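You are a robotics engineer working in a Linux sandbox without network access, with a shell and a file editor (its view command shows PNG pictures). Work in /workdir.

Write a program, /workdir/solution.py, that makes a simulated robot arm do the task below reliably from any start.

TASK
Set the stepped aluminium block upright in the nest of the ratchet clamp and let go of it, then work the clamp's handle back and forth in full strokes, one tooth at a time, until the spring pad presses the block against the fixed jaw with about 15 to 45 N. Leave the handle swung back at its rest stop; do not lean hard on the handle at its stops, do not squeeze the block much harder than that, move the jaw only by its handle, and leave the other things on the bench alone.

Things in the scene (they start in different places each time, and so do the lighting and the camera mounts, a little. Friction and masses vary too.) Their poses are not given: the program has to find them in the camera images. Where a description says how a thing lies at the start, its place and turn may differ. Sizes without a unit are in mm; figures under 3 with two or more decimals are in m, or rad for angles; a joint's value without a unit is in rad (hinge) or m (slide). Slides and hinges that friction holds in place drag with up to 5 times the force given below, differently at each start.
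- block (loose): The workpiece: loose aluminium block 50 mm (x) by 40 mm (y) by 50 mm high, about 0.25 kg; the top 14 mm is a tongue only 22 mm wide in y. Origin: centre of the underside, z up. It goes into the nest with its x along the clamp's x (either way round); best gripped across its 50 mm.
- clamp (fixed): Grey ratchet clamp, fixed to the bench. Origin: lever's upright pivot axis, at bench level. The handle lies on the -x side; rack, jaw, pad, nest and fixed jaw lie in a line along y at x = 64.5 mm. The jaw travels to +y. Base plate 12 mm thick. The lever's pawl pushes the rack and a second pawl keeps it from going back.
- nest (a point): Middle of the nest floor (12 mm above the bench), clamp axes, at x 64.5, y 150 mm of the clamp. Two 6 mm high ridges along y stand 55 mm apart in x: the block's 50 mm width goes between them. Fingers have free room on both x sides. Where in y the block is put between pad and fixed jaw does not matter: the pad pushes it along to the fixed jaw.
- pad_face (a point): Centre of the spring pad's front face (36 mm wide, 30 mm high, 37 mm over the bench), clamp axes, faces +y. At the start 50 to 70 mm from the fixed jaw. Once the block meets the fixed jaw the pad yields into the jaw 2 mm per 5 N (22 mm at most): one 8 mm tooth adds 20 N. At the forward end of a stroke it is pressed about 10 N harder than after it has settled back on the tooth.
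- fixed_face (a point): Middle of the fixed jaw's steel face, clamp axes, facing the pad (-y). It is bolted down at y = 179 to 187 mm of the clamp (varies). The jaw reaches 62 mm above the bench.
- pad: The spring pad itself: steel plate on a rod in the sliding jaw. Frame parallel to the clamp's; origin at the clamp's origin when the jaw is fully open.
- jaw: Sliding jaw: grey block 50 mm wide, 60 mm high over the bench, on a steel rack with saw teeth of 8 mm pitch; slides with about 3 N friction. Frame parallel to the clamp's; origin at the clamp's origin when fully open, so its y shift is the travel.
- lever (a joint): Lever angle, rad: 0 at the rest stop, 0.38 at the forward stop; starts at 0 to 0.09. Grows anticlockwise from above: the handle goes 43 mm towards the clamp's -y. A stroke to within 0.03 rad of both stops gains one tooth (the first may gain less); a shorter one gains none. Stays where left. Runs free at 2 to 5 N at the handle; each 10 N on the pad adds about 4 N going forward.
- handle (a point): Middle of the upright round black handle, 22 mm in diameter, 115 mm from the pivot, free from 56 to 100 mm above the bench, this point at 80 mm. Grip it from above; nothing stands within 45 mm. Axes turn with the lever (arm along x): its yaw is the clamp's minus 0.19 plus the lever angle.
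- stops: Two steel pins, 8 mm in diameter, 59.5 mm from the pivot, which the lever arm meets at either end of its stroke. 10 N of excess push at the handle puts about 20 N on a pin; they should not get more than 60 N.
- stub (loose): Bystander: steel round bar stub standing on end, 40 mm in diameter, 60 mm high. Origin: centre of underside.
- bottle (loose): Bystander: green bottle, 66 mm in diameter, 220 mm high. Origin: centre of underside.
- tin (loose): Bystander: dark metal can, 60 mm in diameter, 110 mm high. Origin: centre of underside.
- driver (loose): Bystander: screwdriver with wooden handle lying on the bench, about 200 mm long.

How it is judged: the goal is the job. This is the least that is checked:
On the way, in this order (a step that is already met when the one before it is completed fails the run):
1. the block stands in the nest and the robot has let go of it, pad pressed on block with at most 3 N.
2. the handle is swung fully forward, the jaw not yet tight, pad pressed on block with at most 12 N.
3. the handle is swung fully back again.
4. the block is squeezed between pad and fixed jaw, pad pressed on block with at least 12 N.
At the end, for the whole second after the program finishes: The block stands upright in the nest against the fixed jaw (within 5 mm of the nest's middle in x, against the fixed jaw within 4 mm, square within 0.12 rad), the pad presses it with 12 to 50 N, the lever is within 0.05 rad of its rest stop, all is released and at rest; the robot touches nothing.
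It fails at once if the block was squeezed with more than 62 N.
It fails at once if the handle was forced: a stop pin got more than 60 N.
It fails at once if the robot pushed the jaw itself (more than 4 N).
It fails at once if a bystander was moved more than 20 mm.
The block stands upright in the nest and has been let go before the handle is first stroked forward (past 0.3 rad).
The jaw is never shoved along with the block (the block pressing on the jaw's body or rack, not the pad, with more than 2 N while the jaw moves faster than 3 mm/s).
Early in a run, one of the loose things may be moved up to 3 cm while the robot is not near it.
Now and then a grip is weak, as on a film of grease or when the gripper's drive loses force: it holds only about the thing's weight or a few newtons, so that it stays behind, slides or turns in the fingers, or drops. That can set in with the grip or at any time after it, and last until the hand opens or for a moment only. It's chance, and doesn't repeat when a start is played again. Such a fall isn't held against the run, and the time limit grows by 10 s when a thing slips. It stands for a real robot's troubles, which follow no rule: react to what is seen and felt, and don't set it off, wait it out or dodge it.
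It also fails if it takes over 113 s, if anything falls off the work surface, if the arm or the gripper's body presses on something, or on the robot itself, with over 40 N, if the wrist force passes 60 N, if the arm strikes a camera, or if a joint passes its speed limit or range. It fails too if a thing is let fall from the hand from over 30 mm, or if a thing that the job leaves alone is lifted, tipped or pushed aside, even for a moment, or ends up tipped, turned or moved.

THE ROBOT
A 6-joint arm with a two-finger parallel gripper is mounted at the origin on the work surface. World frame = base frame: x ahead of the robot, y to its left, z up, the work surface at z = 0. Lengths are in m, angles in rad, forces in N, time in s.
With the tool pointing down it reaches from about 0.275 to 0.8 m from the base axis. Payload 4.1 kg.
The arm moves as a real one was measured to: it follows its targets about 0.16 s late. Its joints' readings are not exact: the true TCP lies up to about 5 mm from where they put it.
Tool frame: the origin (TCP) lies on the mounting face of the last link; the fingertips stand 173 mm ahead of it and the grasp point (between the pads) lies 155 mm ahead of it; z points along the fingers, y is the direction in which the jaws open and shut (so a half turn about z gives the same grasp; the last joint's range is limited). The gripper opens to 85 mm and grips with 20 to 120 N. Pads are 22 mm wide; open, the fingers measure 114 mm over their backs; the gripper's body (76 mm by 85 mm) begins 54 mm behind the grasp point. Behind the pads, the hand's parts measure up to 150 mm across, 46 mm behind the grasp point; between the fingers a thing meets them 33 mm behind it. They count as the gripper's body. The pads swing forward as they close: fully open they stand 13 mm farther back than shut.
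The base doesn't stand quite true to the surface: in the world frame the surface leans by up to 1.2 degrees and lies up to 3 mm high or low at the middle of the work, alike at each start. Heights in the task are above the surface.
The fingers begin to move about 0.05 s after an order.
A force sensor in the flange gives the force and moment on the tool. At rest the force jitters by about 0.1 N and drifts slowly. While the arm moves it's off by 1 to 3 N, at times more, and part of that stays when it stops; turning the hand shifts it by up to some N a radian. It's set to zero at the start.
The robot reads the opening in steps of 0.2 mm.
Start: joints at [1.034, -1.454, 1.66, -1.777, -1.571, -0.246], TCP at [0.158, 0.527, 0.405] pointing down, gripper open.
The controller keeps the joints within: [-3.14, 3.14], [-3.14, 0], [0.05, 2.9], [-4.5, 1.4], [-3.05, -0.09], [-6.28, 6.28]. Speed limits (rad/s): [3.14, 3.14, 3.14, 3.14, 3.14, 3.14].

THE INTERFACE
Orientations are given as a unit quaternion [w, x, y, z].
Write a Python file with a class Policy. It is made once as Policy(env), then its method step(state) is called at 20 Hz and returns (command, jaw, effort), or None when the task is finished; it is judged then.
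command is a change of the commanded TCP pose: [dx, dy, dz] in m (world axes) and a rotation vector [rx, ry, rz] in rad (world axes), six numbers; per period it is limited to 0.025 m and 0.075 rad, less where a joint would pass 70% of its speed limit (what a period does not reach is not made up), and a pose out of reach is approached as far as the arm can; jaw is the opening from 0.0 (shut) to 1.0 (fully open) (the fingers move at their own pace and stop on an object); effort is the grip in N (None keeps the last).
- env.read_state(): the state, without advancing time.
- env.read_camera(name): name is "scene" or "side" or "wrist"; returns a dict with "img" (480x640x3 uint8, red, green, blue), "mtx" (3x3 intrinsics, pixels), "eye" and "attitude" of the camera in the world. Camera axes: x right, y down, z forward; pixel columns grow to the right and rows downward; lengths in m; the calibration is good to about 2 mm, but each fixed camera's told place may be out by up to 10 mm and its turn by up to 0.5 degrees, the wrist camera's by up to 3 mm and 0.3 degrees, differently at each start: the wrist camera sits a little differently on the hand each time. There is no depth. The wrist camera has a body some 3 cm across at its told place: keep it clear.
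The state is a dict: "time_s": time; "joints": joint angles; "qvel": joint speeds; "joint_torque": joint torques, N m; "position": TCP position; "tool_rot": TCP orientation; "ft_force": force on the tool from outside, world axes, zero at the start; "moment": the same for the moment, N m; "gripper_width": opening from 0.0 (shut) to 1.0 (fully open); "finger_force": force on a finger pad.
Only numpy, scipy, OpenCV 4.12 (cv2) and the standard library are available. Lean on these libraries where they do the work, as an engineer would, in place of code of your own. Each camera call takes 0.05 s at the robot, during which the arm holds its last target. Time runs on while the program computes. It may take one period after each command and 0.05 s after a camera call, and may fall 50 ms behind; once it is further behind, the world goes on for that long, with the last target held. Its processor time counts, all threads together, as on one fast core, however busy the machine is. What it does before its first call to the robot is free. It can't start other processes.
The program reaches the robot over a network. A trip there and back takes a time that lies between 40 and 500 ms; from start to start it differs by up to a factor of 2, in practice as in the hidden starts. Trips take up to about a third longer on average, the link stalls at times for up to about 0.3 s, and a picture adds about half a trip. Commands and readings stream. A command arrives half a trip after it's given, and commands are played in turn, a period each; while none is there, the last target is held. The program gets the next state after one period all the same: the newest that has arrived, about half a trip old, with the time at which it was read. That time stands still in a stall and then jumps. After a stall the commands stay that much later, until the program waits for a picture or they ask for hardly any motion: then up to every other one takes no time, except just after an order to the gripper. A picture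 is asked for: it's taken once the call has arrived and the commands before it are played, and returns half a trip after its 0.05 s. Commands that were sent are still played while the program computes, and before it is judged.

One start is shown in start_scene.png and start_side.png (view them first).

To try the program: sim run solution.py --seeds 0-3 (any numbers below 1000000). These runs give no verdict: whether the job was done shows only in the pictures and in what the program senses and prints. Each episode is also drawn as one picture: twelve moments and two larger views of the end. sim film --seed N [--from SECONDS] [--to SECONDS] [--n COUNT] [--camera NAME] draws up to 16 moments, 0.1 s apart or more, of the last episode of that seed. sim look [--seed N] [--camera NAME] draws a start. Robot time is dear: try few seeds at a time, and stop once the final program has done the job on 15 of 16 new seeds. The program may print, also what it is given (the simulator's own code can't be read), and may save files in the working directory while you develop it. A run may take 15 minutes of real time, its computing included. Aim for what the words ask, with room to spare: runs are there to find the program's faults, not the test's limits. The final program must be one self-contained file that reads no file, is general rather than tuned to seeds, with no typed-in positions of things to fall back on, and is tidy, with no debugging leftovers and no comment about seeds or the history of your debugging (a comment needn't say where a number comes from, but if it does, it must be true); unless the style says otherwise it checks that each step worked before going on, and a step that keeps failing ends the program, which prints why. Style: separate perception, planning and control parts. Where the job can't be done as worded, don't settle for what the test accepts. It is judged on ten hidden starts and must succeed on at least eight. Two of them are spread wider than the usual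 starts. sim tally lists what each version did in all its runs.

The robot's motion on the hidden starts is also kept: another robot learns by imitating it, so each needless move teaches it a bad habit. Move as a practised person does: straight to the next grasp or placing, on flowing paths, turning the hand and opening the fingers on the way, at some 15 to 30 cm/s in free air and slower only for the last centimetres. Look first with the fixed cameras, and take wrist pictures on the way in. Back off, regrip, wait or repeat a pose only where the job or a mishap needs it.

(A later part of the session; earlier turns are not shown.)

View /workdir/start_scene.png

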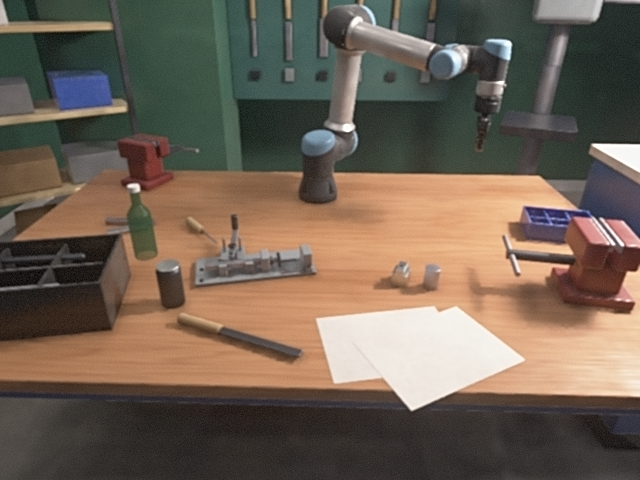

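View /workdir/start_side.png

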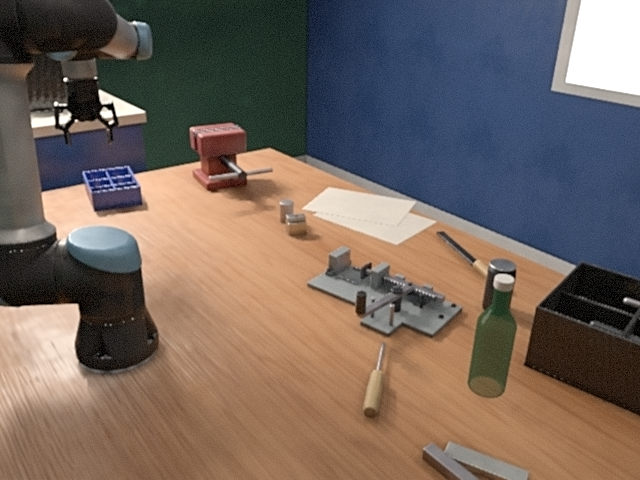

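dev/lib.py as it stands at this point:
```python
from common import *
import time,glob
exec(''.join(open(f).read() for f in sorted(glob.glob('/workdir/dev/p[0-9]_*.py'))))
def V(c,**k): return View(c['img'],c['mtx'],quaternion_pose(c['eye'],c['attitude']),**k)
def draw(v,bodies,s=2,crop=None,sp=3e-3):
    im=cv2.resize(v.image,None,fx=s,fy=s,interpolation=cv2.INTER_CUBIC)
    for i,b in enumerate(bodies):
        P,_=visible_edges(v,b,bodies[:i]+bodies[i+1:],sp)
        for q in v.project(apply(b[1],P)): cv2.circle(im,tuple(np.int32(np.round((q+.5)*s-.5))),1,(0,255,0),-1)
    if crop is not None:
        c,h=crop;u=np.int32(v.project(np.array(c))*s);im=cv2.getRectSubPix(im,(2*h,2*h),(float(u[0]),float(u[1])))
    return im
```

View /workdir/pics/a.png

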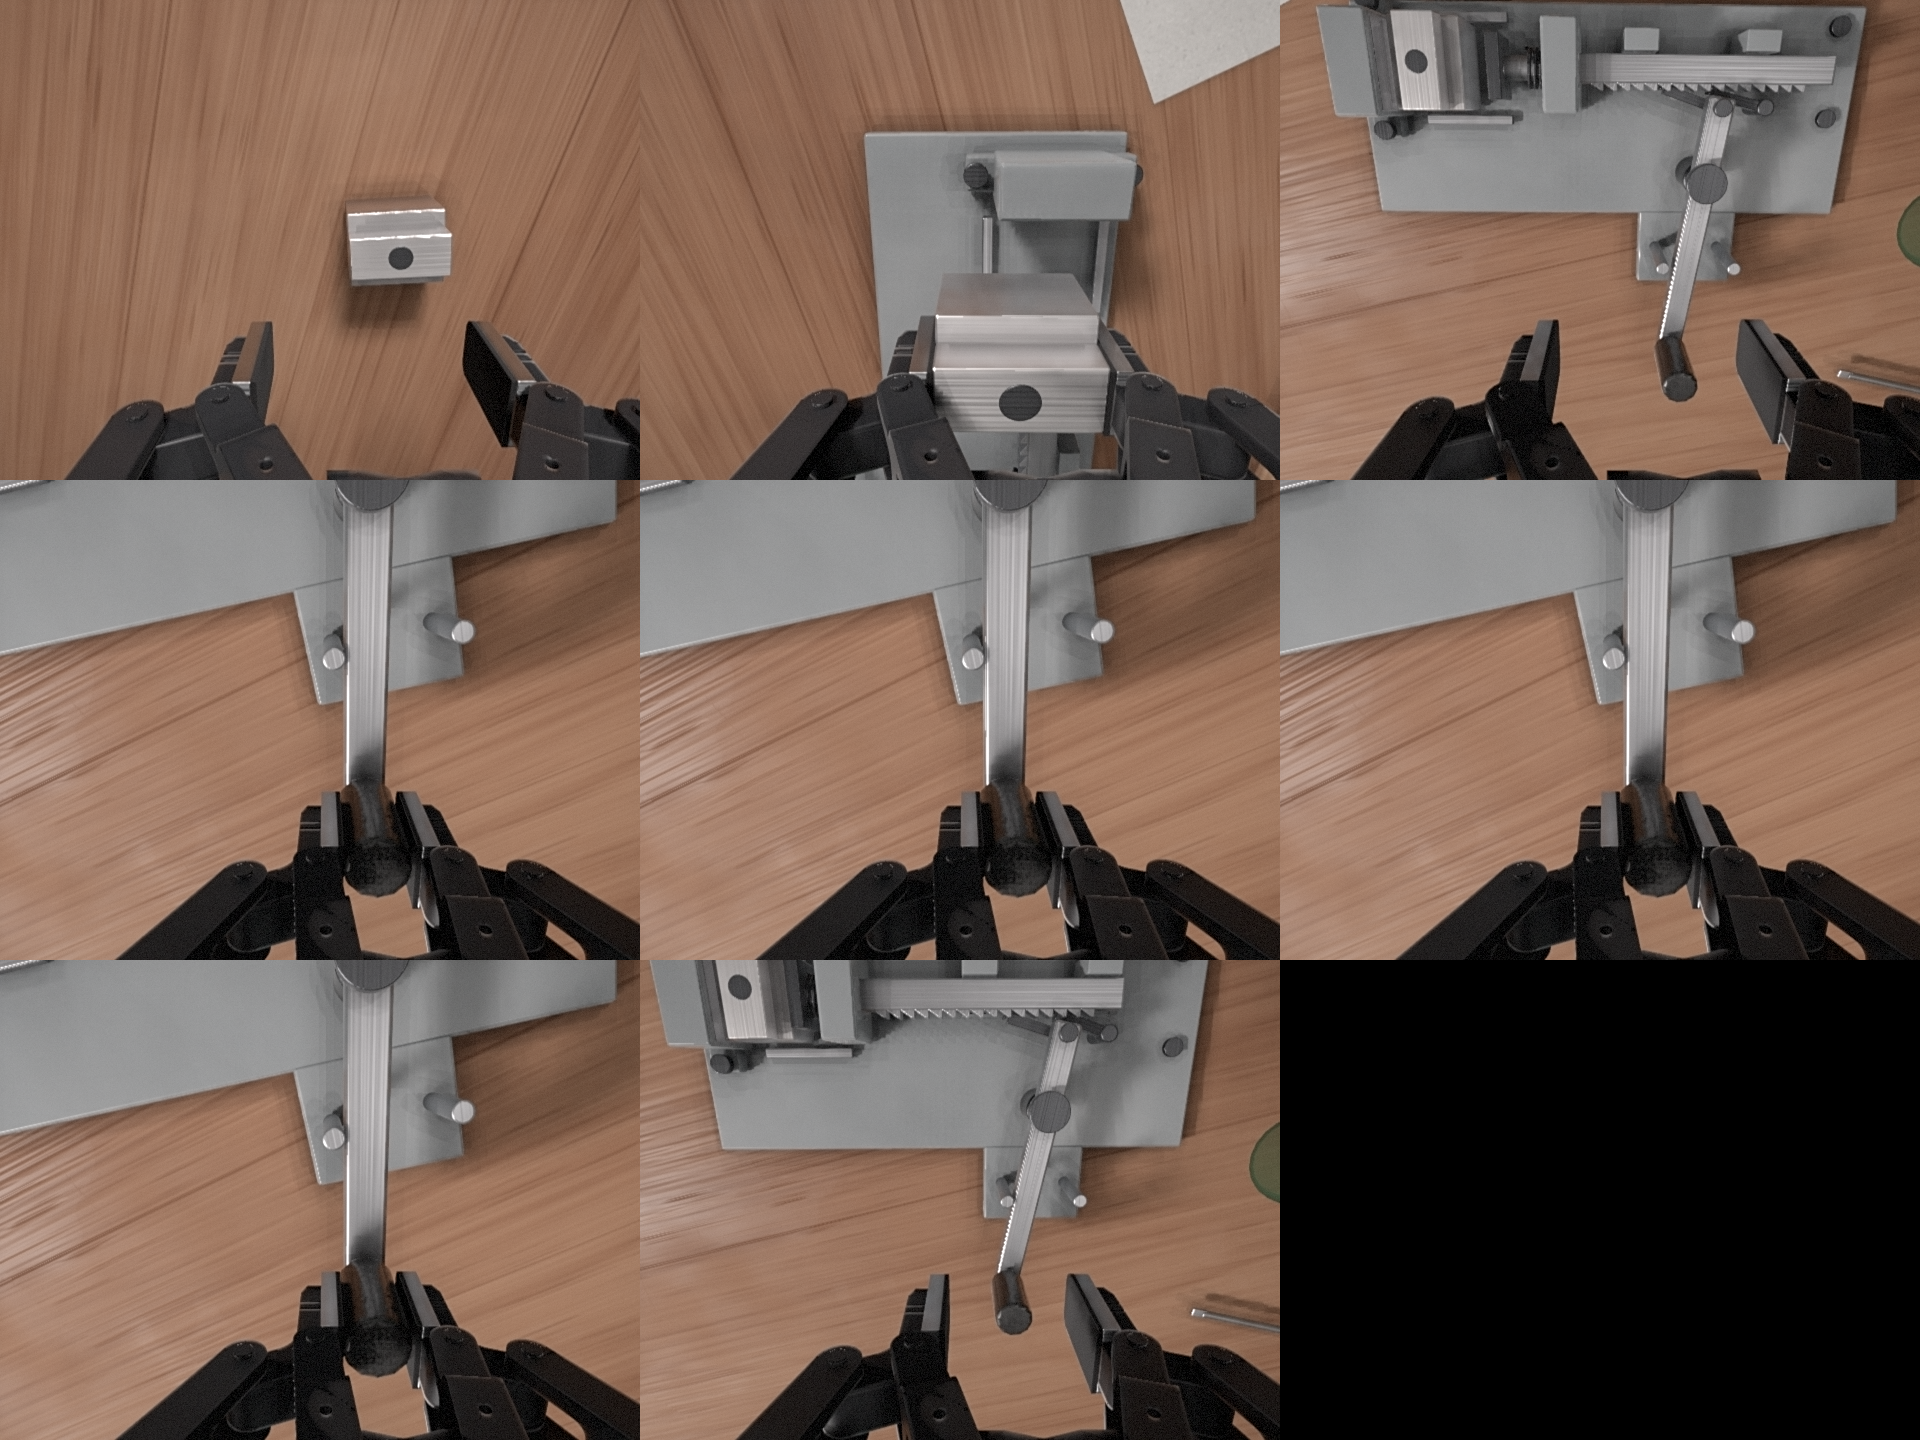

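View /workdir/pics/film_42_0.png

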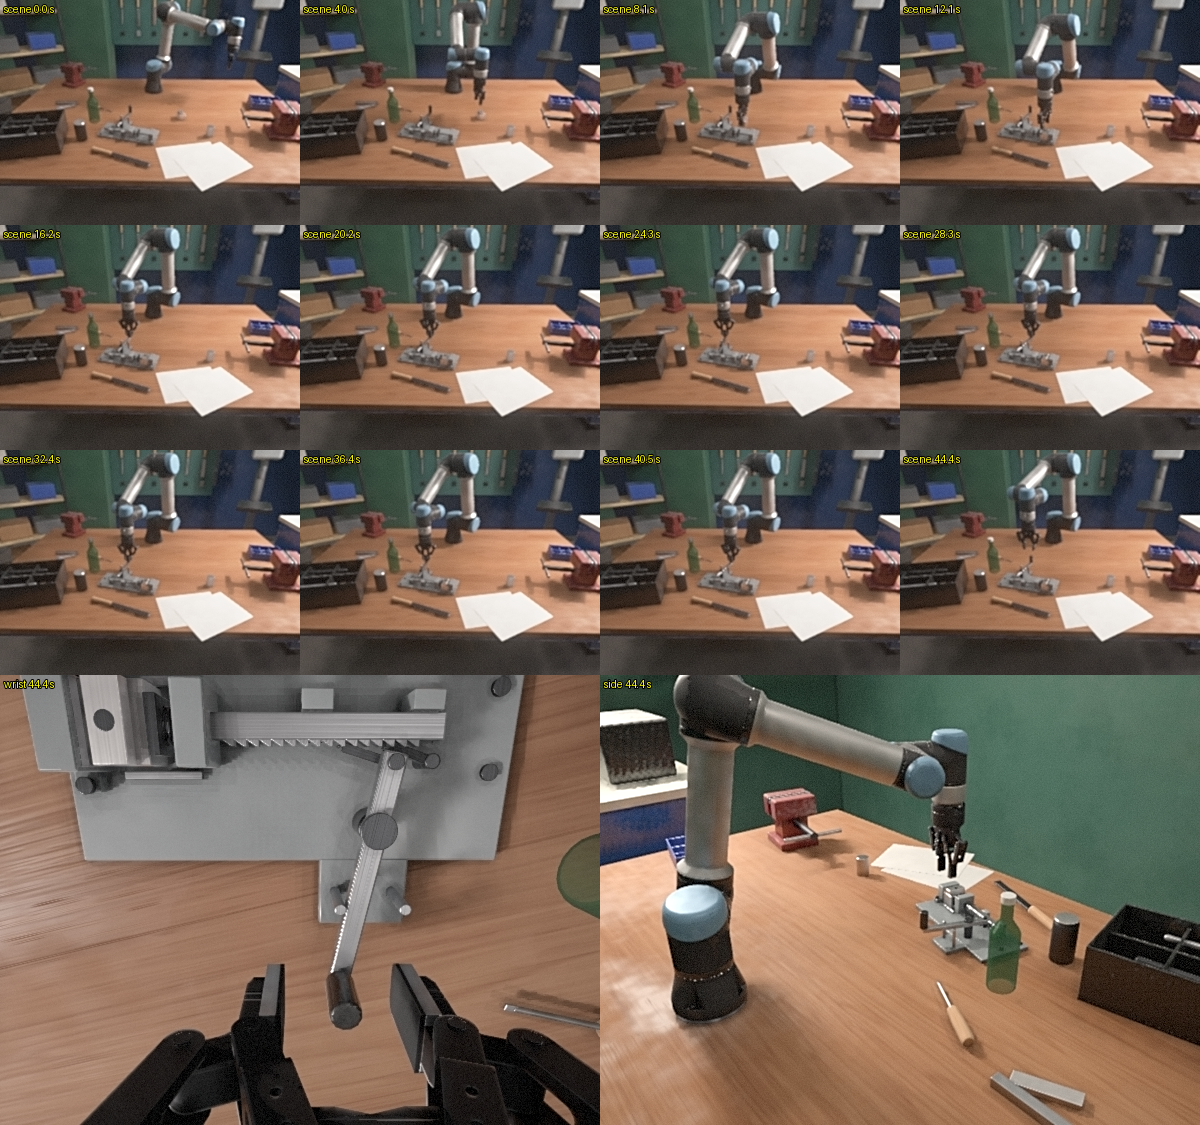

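```bash
cd /workdir/dev; cat > an2.py <<'E'
from lib import *
class U(pickle.Unpickler):
    def find_class(s,m,n): return Clamp if n=='Clamp' else super().find_class(m,n)
pics,log,c=U(open('../data/exp0.pkl','rb')).load()
im=np.full((800,1000,3),255,np.uint8);P=[];Q=[]
z=[l[0] for l in log if l[3]=='closeh'][0]
for k,(st,T,jaw,tag,ang) in enumerate(log):
    if tag!='stroke':continue
    A=quaternion_pose(st['position'],st['tool_rot']);g=apply(np.linalg.inv(c.frame)@A,GRASP_DEPTH*UP);a=np.arctan2(-g[1],-g[0])+.19
    m=st['moment']-z['moment'];t=-(np.cross(st['position']-c.frame[:3,3],st['ft_force']-z['ft_force'])+m)@c.frame[:3,2]/.115
    P.append((100+a*2000,550-t*20));Q.append((100+a*2000,550+m@c.frame[:3,2]/.115*20))
for f in range(-10,30,5): cv2.line(im,(0,550-f*20),(999,550-f*20),(200,200,200));cv2.putText(im,str(f),(0,550-f*20),0,.5,(0,0,0))
for a in range(5): cv2.line(im,(100+a*200,0),(100+a*200,799),(200,200,200))
cv2.polylines(im,[np.int32(Q)],False,(255,170,170));cv2.polylines(im,[np.int32(P)],False,(0,0,255))
n,img,K,F,tool,w=pics[-1];v=View(img,K,F,[(hand_outline(w),tool)])
START_GAP_RANGE=(.02,.04)
e,s=locate_clamp(v,c,.008);print(c.pad_y,e.pad_y,e.fixed_y,e.lever,s)
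o=draw(v,e.bodies(),1.666667)[:800]
sc=[cv2.resize(p[1][230:320,190:345],None,fx=4.44,fy=4.44,interpolation=cv2.INTER_CUBIC) for p in pics if p[0]=='scene']
top=np.hstack([im,o]);g=grid(sc,3);save('a',np.vstack([top[:,:g.shape[1]],g]))
E
python3 an2.py
```

View /workdir/pics/a.png

```text
0.1278652556674153 0.13939273204667246 0.18664951295286686 -0.0015161855408588434 [np.float64(0.9680232558139535), np.float64(0.8787878787878788), np.float64(0.7341772151898734), np.float64(0.9215686274509803)]
```

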